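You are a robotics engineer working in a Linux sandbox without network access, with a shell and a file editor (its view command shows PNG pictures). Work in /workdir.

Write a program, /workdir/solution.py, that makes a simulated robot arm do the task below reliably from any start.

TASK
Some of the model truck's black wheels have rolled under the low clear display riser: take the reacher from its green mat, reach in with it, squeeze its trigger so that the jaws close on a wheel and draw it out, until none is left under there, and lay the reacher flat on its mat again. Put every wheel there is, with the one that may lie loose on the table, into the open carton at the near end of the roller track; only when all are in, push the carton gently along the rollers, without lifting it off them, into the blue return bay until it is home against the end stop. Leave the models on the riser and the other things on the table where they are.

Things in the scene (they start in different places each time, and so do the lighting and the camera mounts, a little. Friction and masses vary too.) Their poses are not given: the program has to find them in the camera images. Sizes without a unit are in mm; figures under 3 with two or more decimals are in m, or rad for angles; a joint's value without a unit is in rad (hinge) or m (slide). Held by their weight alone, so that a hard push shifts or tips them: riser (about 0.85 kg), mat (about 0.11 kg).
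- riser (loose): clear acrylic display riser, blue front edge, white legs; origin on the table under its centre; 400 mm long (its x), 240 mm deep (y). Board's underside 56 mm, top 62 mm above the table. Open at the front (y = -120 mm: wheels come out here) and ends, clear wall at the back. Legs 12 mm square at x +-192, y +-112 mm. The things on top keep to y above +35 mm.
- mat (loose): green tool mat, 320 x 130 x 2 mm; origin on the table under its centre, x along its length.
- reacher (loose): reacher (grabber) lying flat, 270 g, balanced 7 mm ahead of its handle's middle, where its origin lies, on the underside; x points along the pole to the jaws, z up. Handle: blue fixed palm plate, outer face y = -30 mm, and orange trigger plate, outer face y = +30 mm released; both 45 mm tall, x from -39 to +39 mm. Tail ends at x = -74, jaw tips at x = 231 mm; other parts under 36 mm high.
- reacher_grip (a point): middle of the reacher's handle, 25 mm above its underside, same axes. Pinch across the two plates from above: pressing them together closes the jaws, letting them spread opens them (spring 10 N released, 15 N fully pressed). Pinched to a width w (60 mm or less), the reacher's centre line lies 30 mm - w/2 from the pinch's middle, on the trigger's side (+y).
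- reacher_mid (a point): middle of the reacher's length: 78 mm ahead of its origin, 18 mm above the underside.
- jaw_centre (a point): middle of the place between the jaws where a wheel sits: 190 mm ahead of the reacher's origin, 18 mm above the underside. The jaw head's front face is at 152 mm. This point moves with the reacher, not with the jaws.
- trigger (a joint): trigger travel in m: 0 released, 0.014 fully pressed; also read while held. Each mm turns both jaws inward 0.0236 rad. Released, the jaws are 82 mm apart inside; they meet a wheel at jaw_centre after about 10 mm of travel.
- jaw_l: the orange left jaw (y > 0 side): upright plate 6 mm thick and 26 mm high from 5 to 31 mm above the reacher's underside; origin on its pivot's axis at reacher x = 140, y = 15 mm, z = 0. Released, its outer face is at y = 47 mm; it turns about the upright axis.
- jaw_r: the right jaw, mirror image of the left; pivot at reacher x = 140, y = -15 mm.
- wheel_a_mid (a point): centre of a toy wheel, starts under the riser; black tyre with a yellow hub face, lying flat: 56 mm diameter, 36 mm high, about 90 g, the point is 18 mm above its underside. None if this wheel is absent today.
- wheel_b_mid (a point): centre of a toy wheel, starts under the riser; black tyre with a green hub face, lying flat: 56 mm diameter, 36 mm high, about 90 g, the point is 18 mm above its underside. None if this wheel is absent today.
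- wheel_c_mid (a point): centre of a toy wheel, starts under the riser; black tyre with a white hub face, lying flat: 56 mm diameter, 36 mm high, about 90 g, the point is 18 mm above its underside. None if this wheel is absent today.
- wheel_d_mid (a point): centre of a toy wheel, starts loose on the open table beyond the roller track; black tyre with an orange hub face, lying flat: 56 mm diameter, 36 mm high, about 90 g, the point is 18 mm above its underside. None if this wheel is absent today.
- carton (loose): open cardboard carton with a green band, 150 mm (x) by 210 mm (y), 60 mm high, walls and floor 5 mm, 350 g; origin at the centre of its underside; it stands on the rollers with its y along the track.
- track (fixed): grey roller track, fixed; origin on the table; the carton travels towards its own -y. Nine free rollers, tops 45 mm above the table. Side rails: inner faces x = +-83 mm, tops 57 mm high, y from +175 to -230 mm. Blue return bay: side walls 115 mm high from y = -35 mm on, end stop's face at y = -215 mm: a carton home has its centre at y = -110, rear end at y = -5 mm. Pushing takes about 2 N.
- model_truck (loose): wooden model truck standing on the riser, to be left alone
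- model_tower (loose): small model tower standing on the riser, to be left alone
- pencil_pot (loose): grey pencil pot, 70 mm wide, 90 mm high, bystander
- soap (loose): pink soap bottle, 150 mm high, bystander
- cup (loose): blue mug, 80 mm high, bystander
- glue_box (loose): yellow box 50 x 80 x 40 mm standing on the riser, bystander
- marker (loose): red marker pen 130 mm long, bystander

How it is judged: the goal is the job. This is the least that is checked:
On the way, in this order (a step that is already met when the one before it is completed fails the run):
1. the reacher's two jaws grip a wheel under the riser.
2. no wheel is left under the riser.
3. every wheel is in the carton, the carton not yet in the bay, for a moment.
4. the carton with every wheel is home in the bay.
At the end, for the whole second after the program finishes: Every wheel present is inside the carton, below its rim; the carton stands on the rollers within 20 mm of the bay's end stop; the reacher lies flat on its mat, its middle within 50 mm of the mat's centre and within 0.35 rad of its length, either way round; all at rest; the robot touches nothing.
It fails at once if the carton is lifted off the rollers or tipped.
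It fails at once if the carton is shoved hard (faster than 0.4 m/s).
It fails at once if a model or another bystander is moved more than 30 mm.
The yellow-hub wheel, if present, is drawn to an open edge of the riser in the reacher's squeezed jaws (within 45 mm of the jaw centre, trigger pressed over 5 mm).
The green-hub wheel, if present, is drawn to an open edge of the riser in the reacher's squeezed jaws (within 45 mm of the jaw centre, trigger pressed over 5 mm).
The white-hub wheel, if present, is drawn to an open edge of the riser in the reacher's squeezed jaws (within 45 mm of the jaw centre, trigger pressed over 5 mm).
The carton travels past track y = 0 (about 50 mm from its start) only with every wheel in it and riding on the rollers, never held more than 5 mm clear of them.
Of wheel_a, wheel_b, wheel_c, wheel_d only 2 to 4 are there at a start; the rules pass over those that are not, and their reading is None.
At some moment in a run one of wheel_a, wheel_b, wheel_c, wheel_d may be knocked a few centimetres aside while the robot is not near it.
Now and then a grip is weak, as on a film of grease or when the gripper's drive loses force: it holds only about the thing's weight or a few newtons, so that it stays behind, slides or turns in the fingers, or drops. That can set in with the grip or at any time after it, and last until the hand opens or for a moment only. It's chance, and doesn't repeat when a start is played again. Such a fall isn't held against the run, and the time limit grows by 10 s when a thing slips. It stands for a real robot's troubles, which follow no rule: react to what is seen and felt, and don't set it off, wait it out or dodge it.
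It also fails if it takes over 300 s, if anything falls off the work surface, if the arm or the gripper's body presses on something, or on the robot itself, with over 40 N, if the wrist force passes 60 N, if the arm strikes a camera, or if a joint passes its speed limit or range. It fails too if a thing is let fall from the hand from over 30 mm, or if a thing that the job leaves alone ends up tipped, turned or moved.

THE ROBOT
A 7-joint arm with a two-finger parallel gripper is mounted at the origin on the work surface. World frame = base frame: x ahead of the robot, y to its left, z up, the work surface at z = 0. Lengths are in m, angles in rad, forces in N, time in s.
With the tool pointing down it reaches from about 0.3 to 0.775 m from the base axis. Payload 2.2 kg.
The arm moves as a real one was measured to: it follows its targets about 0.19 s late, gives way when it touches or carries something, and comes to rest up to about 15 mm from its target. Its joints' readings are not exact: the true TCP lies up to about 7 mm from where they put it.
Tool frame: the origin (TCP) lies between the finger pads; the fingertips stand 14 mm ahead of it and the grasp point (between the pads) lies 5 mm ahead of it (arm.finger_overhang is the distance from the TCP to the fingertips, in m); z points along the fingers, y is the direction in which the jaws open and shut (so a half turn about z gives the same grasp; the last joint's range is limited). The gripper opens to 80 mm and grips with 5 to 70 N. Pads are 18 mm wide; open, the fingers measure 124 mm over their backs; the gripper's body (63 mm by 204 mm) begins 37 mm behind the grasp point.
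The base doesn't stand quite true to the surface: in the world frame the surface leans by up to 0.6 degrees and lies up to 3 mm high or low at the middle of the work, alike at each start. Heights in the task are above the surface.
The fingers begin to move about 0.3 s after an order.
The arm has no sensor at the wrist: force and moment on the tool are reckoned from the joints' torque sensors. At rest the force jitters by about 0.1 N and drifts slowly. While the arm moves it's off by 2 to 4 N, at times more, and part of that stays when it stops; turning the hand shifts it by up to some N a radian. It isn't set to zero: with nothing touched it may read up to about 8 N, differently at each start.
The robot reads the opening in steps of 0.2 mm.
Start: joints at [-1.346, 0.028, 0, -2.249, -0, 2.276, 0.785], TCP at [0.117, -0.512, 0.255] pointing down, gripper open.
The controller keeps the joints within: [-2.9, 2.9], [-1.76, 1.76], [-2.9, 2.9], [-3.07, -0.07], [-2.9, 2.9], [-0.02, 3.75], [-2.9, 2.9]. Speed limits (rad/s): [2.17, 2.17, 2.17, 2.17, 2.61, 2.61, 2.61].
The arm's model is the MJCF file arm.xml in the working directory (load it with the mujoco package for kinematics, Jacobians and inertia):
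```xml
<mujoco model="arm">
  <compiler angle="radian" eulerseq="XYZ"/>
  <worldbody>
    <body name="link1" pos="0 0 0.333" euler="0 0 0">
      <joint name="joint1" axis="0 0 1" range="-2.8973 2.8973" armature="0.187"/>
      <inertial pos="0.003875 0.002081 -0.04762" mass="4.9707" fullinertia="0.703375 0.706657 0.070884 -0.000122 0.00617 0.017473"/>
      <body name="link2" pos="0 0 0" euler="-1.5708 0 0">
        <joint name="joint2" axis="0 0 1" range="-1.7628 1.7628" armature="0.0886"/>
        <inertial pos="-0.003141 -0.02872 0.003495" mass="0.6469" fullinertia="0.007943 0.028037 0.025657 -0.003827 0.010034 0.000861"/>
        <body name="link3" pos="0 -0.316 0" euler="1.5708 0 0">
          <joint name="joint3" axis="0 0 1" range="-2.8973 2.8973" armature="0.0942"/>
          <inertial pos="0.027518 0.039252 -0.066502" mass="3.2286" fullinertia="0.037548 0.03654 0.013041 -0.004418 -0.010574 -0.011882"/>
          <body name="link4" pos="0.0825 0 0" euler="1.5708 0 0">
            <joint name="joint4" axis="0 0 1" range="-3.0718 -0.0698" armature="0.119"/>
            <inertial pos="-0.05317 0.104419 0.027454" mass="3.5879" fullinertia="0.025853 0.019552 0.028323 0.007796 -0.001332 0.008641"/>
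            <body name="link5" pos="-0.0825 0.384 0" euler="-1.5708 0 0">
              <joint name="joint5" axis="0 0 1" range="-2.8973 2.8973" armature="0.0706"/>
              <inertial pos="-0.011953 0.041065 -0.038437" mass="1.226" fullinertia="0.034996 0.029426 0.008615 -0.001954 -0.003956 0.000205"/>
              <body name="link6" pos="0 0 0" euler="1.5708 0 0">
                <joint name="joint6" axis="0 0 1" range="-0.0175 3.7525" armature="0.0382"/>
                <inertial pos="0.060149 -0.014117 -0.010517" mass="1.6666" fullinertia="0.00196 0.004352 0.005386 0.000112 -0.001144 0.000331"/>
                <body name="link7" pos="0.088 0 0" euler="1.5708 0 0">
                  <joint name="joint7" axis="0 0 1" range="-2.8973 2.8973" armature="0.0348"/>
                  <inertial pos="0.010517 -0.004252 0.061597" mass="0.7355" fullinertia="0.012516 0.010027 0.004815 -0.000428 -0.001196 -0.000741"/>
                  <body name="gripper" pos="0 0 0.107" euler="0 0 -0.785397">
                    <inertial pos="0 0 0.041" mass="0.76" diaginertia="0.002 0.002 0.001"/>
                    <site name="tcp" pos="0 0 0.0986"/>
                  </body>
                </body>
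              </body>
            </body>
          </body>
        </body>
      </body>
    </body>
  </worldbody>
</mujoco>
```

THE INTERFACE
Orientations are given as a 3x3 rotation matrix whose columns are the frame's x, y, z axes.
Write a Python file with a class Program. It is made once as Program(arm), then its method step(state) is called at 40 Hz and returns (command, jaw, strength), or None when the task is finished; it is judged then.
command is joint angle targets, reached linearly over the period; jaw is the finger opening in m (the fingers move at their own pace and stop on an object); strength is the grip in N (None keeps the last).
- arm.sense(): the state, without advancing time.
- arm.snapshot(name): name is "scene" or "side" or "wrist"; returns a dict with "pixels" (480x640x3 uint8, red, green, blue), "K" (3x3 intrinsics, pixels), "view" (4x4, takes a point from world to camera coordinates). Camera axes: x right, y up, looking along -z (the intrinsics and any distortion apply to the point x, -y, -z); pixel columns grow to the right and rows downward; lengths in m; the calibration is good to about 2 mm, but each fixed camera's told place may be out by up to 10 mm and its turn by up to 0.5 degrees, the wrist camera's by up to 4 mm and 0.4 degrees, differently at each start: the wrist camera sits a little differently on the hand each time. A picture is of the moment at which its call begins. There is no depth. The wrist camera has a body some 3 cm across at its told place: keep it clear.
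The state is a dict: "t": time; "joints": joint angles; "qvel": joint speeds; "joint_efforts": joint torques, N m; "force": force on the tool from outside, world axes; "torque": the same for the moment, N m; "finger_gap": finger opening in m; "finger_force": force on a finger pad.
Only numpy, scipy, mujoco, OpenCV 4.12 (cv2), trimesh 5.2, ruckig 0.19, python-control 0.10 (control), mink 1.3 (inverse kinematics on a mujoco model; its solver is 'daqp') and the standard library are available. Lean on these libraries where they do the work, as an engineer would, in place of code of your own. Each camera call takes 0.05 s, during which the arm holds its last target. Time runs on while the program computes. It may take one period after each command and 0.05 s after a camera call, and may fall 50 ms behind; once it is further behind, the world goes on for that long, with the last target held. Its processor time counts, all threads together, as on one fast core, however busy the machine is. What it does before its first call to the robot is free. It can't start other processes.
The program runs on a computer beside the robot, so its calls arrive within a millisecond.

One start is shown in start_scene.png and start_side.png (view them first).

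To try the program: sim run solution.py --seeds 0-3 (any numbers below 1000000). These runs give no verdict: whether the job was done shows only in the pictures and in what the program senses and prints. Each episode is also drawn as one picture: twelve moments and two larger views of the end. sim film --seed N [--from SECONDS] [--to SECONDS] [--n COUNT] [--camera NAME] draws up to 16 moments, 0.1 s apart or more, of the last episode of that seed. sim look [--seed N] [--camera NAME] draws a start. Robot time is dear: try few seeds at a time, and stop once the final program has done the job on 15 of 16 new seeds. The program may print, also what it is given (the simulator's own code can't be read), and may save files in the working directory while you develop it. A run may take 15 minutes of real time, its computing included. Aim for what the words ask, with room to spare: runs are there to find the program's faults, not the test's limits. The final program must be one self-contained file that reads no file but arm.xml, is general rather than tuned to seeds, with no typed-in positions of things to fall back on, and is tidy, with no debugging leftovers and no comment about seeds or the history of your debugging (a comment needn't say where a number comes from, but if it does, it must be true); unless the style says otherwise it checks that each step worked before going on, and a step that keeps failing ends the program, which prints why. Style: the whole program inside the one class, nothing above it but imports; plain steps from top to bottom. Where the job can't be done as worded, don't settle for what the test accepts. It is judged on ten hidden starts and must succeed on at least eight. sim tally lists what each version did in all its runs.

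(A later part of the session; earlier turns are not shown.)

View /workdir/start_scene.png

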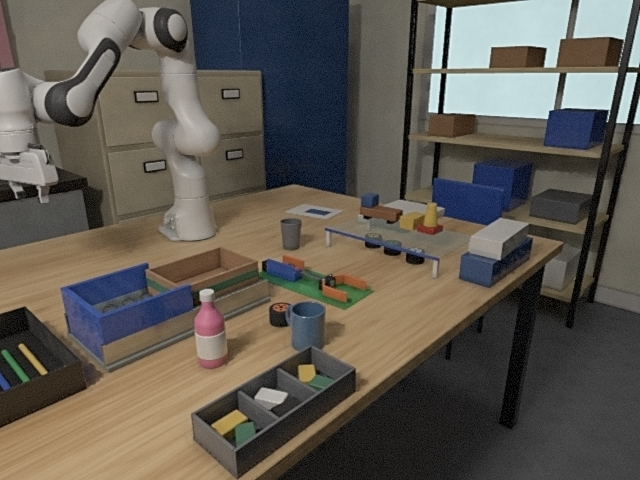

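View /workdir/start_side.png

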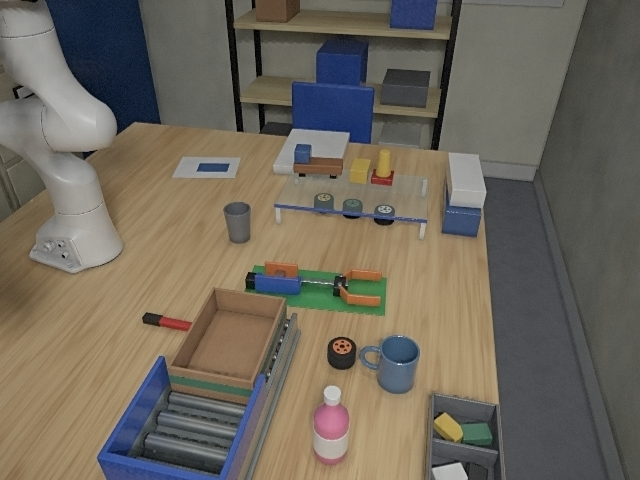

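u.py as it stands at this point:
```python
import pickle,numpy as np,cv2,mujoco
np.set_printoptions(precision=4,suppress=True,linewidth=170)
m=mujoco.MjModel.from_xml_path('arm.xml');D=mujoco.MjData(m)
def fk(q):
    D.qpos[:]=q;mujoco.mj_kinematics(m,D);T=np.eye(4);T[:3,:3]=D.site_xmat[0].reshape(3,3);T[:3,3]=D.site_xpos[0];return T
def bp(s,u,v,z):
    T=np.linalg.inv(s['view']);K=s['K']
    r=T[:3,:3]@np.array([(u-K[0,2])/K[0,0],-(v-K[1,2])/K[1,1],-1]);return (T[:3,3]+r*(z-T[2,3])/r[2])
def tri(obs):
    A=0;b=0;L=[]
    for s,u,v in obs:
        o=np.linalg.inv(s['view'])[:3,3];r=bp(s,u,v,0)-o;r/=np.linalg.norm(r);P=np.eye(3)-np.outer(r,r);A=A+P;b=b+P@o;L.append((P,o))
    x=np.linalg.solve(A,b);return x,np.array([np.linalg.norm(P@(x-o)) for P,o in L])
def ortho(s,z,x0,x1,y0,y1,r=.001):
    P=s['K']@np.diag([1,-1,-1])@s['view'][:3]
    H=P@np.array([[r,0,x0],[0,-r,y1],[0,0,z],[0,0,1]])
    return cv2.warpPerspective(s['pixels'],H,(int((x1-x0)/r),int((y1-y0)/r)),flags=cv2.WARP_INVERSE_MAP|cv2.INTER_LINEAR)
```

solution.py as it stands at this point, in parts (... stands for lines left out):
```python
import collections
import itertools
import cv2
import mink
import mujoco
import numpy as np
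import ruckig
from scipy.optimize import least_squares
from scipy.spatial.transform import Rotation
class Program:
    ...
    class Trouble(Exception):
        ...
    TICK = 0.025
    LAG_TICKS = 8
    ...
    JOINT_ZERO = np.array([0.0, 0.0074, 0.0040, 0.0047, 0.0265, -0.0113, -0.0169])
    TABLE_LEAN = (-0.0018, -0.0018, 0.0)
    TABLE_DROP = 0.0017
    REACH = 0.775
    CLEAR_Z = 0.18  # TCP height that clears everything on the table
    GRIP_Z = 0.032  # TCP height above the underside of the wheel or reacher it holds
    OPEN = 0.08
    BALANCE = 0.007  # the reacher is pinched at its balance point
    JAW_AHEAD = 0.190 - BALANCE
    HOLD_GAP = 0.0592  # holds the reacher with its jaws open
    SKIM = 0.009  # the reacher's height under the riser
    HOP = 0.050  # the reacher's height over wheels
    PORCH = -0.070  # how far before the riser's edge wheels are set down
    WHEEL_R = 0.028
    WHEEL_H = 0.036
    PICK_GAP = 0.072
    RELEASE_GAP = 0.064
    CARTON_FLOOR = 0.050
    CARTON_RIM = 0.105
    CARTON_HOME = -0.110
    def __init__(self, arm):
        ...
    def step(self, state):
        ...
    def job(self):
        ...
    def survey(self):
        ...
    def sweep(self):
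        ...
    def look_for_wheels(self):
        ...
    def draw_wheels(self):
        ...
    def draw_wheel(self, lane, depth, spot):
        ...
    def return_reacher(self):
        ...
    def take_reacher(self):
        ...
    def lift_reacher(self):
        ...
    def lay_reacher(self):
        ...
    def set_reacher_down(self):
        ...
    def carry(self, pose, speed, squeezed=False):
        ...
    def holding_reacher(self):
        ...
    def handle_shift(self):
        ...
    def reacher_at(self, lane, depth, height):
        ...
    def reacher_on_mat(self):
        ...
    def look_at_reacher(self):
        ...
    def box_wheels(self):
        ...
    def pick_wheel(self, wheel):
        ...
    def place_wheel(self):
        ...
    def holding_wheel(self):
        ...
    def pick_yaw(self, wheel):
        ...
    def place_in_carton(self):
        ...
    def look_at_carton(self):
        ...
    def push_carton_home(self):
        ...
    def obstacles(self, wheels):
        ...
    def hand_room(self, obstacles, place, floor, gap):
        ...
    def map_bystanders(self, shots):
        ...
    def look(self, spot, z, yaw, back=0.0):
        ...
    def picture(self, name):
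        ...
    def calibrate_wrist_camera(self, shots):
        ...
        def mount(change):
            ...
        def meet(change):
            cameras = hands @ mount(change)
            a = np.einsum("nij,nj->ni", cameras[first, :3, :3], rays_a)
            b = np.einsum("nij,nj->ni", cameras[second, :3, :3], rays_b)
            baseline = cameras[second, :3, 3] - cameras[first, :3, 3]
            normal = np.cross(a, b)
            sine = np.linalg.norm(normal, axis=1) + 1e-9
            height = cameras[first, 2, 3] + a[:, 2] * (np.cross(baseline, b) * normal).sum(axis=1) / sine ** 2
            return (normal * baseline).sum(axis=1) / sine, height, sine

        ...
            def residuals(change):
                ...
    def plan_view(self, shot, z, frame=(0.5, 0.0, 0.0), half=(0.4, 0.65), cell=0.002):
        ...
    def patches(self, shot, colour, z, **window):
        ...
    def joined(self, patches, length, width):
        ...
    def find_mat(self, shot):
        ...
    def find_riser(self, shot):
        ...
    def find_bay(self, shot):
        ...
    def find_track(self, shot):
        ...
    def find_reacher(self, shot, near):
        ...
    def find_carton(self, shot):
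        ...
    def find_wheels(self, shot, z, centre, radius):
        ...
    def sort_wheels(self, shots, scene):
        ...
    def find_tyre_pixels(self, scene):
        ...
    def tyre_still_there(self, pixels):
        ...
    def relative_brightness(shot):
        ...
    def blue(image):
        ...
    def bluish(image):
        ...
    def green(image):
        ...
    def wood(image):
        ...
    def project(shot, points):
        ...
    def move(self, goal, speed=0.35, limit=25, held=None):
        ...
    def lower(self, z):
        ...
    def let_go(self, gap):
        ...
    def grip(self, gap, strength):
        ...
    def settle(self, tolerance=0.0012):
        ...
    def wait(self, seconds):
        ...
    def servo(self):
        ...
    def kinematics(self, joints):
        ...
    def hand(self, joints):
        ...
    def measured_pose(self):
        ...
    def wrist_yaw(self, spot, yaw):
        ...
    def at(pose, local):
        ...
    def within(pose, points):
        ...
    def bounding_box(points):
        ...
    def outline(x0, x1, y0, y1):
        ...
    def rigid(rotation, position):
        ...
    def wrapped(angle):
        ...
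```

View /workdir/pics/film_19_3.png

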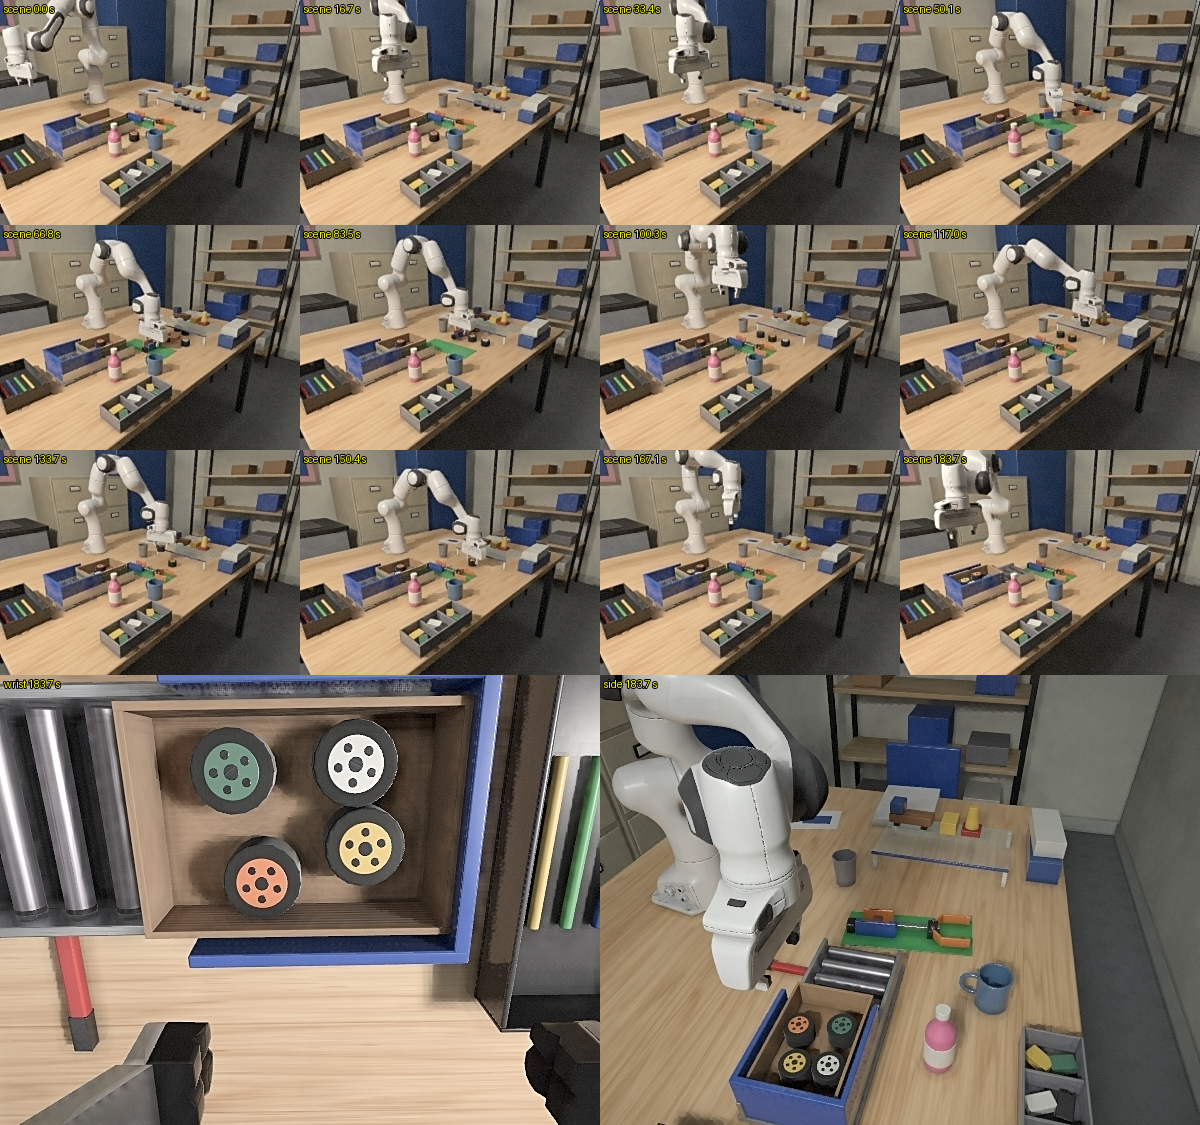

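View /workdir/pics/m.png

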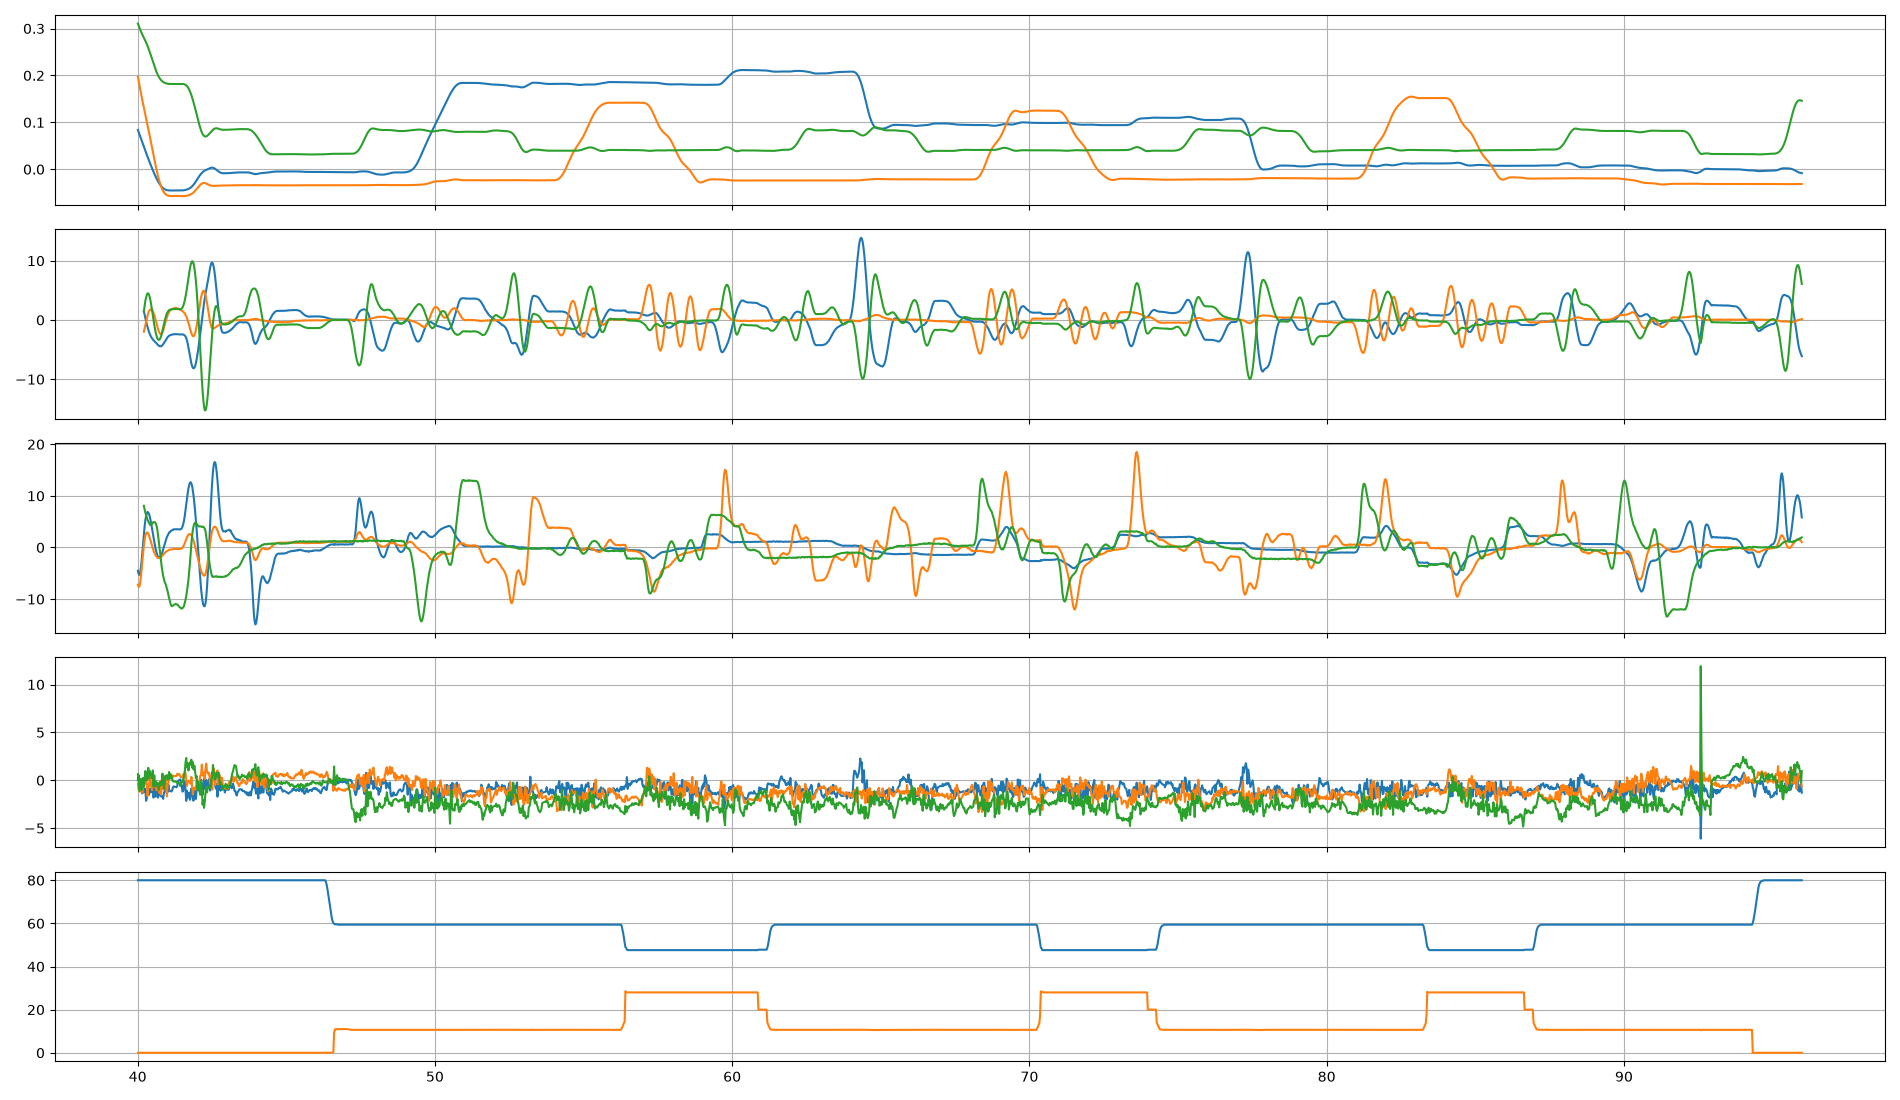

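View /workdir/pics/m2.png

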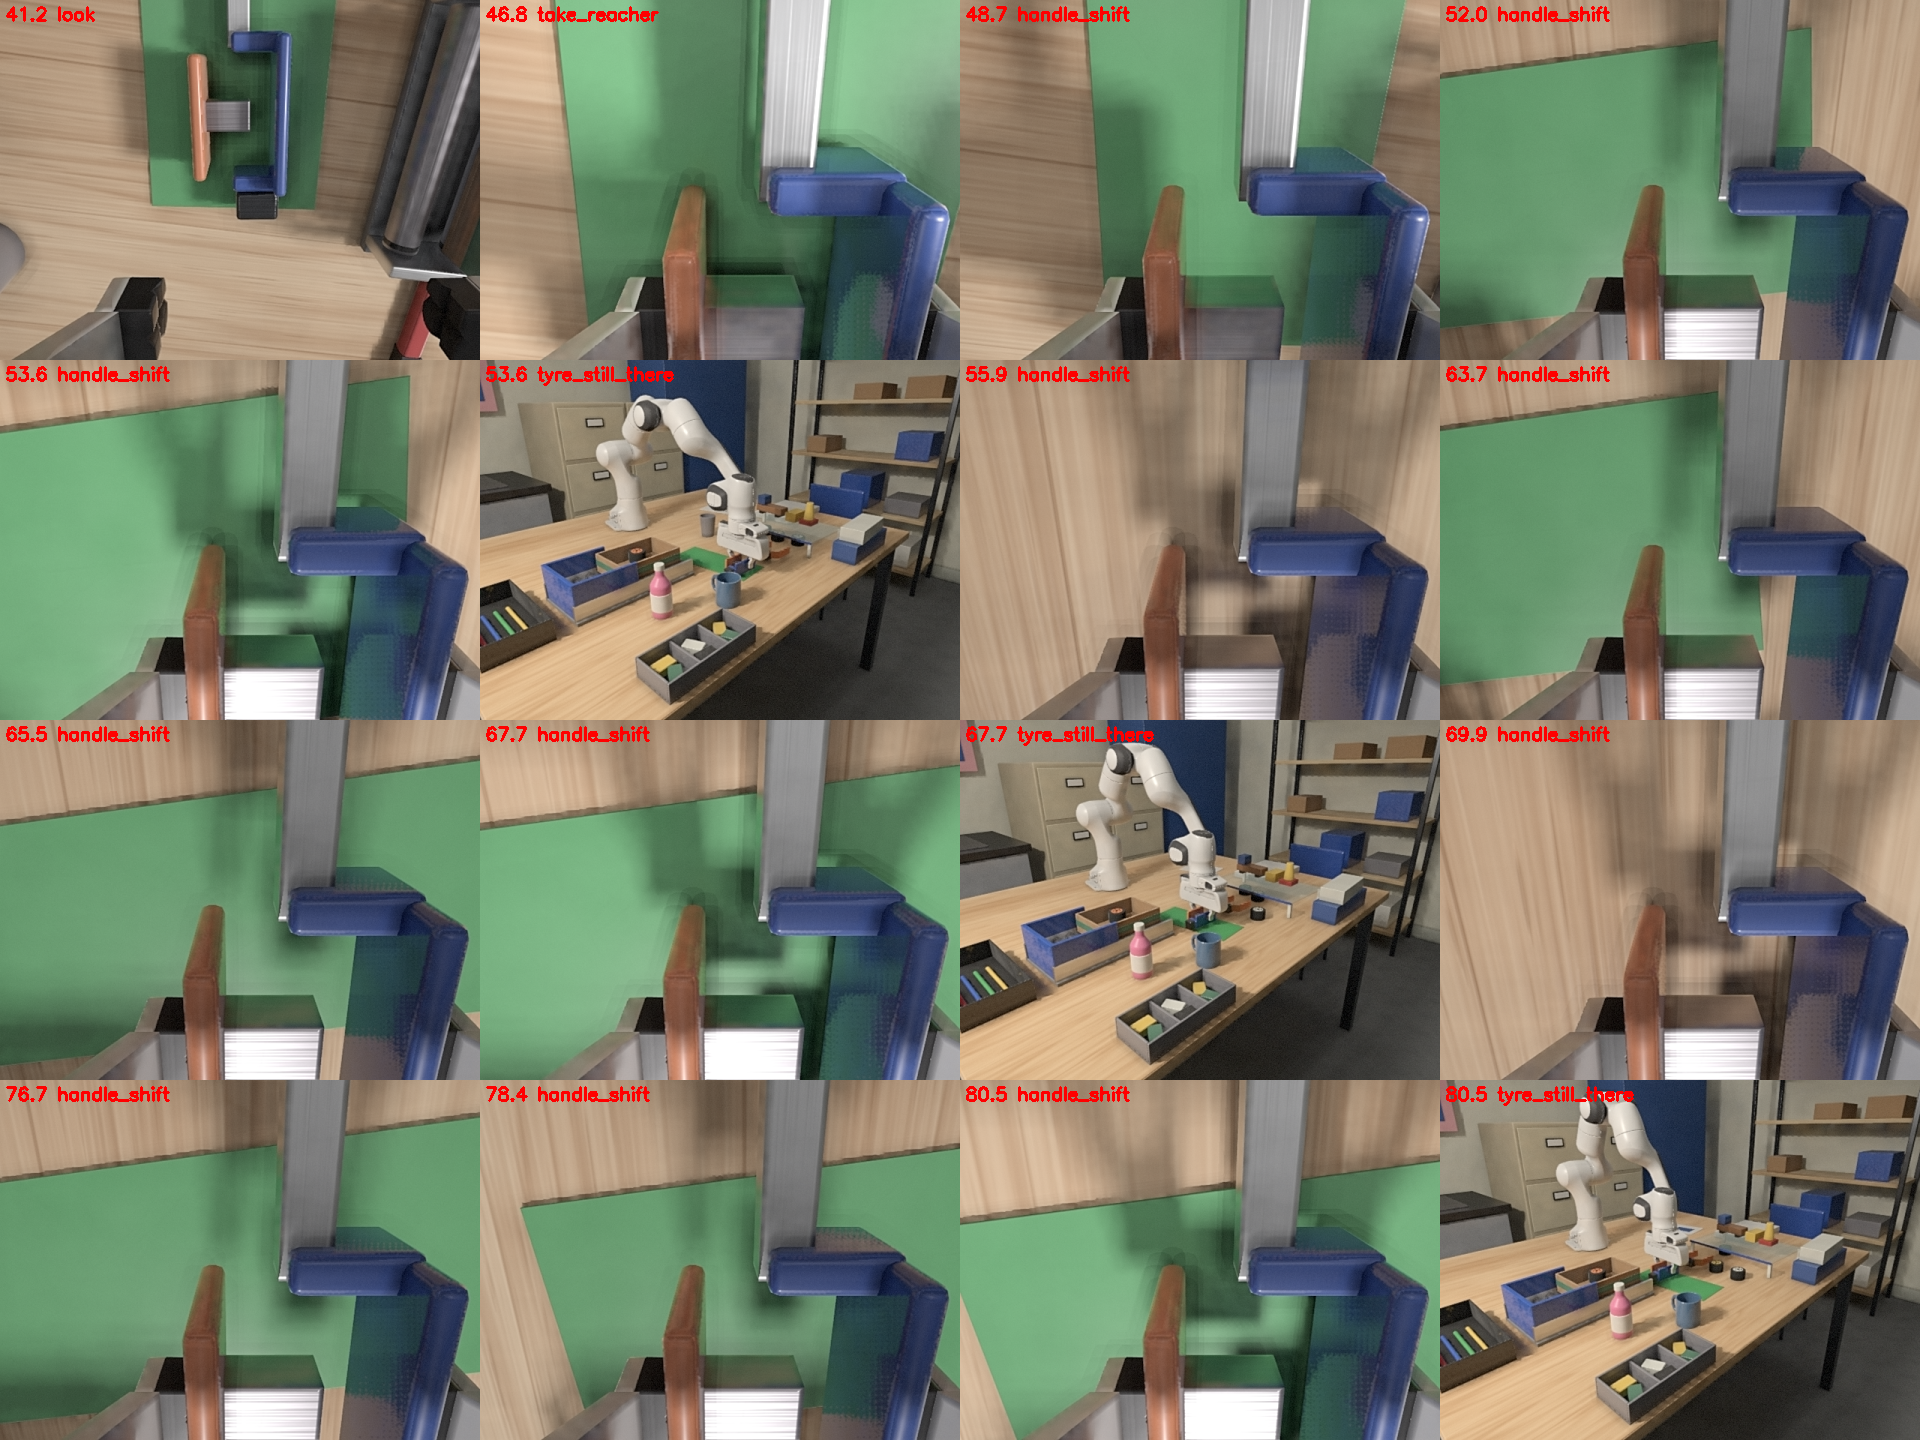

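```bash
cd /workdir; cat > idn.py <<'E'
from u import *
import solution
from scipy.optimize import least_squares
from scipy.signal import savgol_filter
P=solution.Program(None)
def load():
    out=[]
    l,_=pickle.load(open('d/ex1.pkl','rb'));out.append(([a for a,b in l],np.array([b for a,b in l])))
    for f in ('ex2','sv_eb7fc5ce','sv_5fd8b9fc'):
        l,_=pickle.load(open(f'd/{f}.pkl','rb'));b=np.zeros(7);c=[]
        for i,(st,q) in enumerate(l):
            e=l[max(0,i-8)][1]-st['joints'];b=np.clip(b+.1*e,-.08,.08);c.append(q+b+.7*e)
        out.append(([a for a,b in l],np.array(c)))
    return out
R=[]
for st,c in load():
    t=np.array([s['t'] for s in st]);q=np.array([s['joints'] for s in st]);v=np.array([s['qvel'] for s in st]);tau=np.array([s['joint_efforts'] for s in st])
    a=savgol_filter(v,5,2,deriv=1,delta=.025,axis=0);ok=np.convolve(np.r_[0,np.diff(t)>.03],np.ones(9),'same')==0
    J=[];ID=[];G=[]
    for i in range(len(t)):
        D.qpos[:]=q[i];D.qvel[:]=0;mujoco.mj_forward(m,D);g=D.qfrc_bias.copy();Mm=np.zeros((7,7));mujoco.mj_fullM(m,Mm,D.qM) if hasattr(D,'qM') else mujoco.mj_fullM(m,D,Mm)
        j=np.zeros((6,7));mujoco.mj_jac(m,D,j[:3],j[3:],D.body('gripper').xpos,m.body('gripper').id);J.append(j);ID.append(Mm@a[i]);G.append(g)
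    R.append(dict(t=t,q=q,v=v,c=c,J=np.array(J),ID=np.array(ID),tau=tau-np.array(G),ok=ok))
pickle.dump(R,open('d/idn.pkl','wb'))
cat=lambda k:np.concatenate([r[k][r['ok']] for r in R])
J,v,ID,tau=cat('J'),cat('v'),cat('ID'),cat('tau')
def ctl(p,d):
    e=np.concatenate([(np.array([np.interp(r['t']-d-.025,r['t'],r['c'][:,j]) for j in range(7)]).T-r['q'])[r['ok']] for r in R])
    Kx=np.repeat(p[14:16],3);Dx=np.repeat(p[16:18],3)
    return p[:7]*e-p[7:14]*v+np.einsum('nij,ni->nj',J,Kx*np.einsum('nij,nj->ni',J,e)-Dx*np.einsum('nij,nj->ni',J,v))
p0=np.array([40,30,50,25,35,25,10,4,6,5,5,3,2,1,750,15,37,2.])
mv=abs(v)>.02
for d in (0,.02,.04,.06,.08,.1):
    r=least_squares(lambda p:np.r_[((ctl(p,d)-ID-p[18:25]*np.sign(v)-p[25:32])*mv).ravel(),(p[:18]/p0-1)*3],np.r_[p0,np.zeros(14)],loss='soft_l1',f_scale=.2)
    print(d,r.cost,r.x.round(2))
E
OMP_NUM_THREADS=1 python idn.py
```

```text
Traceback (most recent call last):
  File "/workdir/idn.py", line 21, in <module>
    D.qpos[:]=q[i];D.qvel[:]=0;mujoco.mj_forward(m,D);g=D.qfrc_bias.copy();Mm=np.zeros((7,7));mujoco.mj_fullM(m,Mm,D.qM) if hasattr(D,'qM') else mujoco.mj_fullM(m,D,Mm)
                                                                                              ~~~~~~~~~~~~~~~^^^^^^^^^^^
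TypeError: mj_fullM(): incompatible function arguments. The following argument types are supported:
    1. (m: mujoco._structs.MjModel, d: mujoco._structs.MjData, dst: typing.Annotated[numpy.typing.NDArray[numpy.float64], "[m, n]", "flags.writeable", "flags.c_contiguous"]) -> None

Invoked with: <mujoco._structs.MjModel object at 0x7f6fbd946bf0>, array([[0., 0., 0., 0., 0., 0., 0.],
       [0., 0., 0., 0., 0., 0., 0.],
       [0., 0., 0., 0., 0., 0., 0.],
       [0., 0., 0., 0., 0., 0., 0.],
       [0., 0., 0., 0., 0., 0., 0.],
       [0., 0., 0., 0., 0., 0., 0.],
       [0., 0., 0., 0., 0., 0., 0.]]), array([ 1.5712,  1.9751, -0.0219,  1.3525, -0.0214,  1.2716,  1.1614, -0.0115, -0.906 , -0.012 ,  0.0985,  0.0222, -0.0234, -0.0136, -0.0244,  0.0952, -0.0004,  0.1736,
        0.0017, -0.1385,  0.0016,  0.0407, -0.0016,  0.0037, -0.0022, -0.0099,  0.0012, -0.0099])
```

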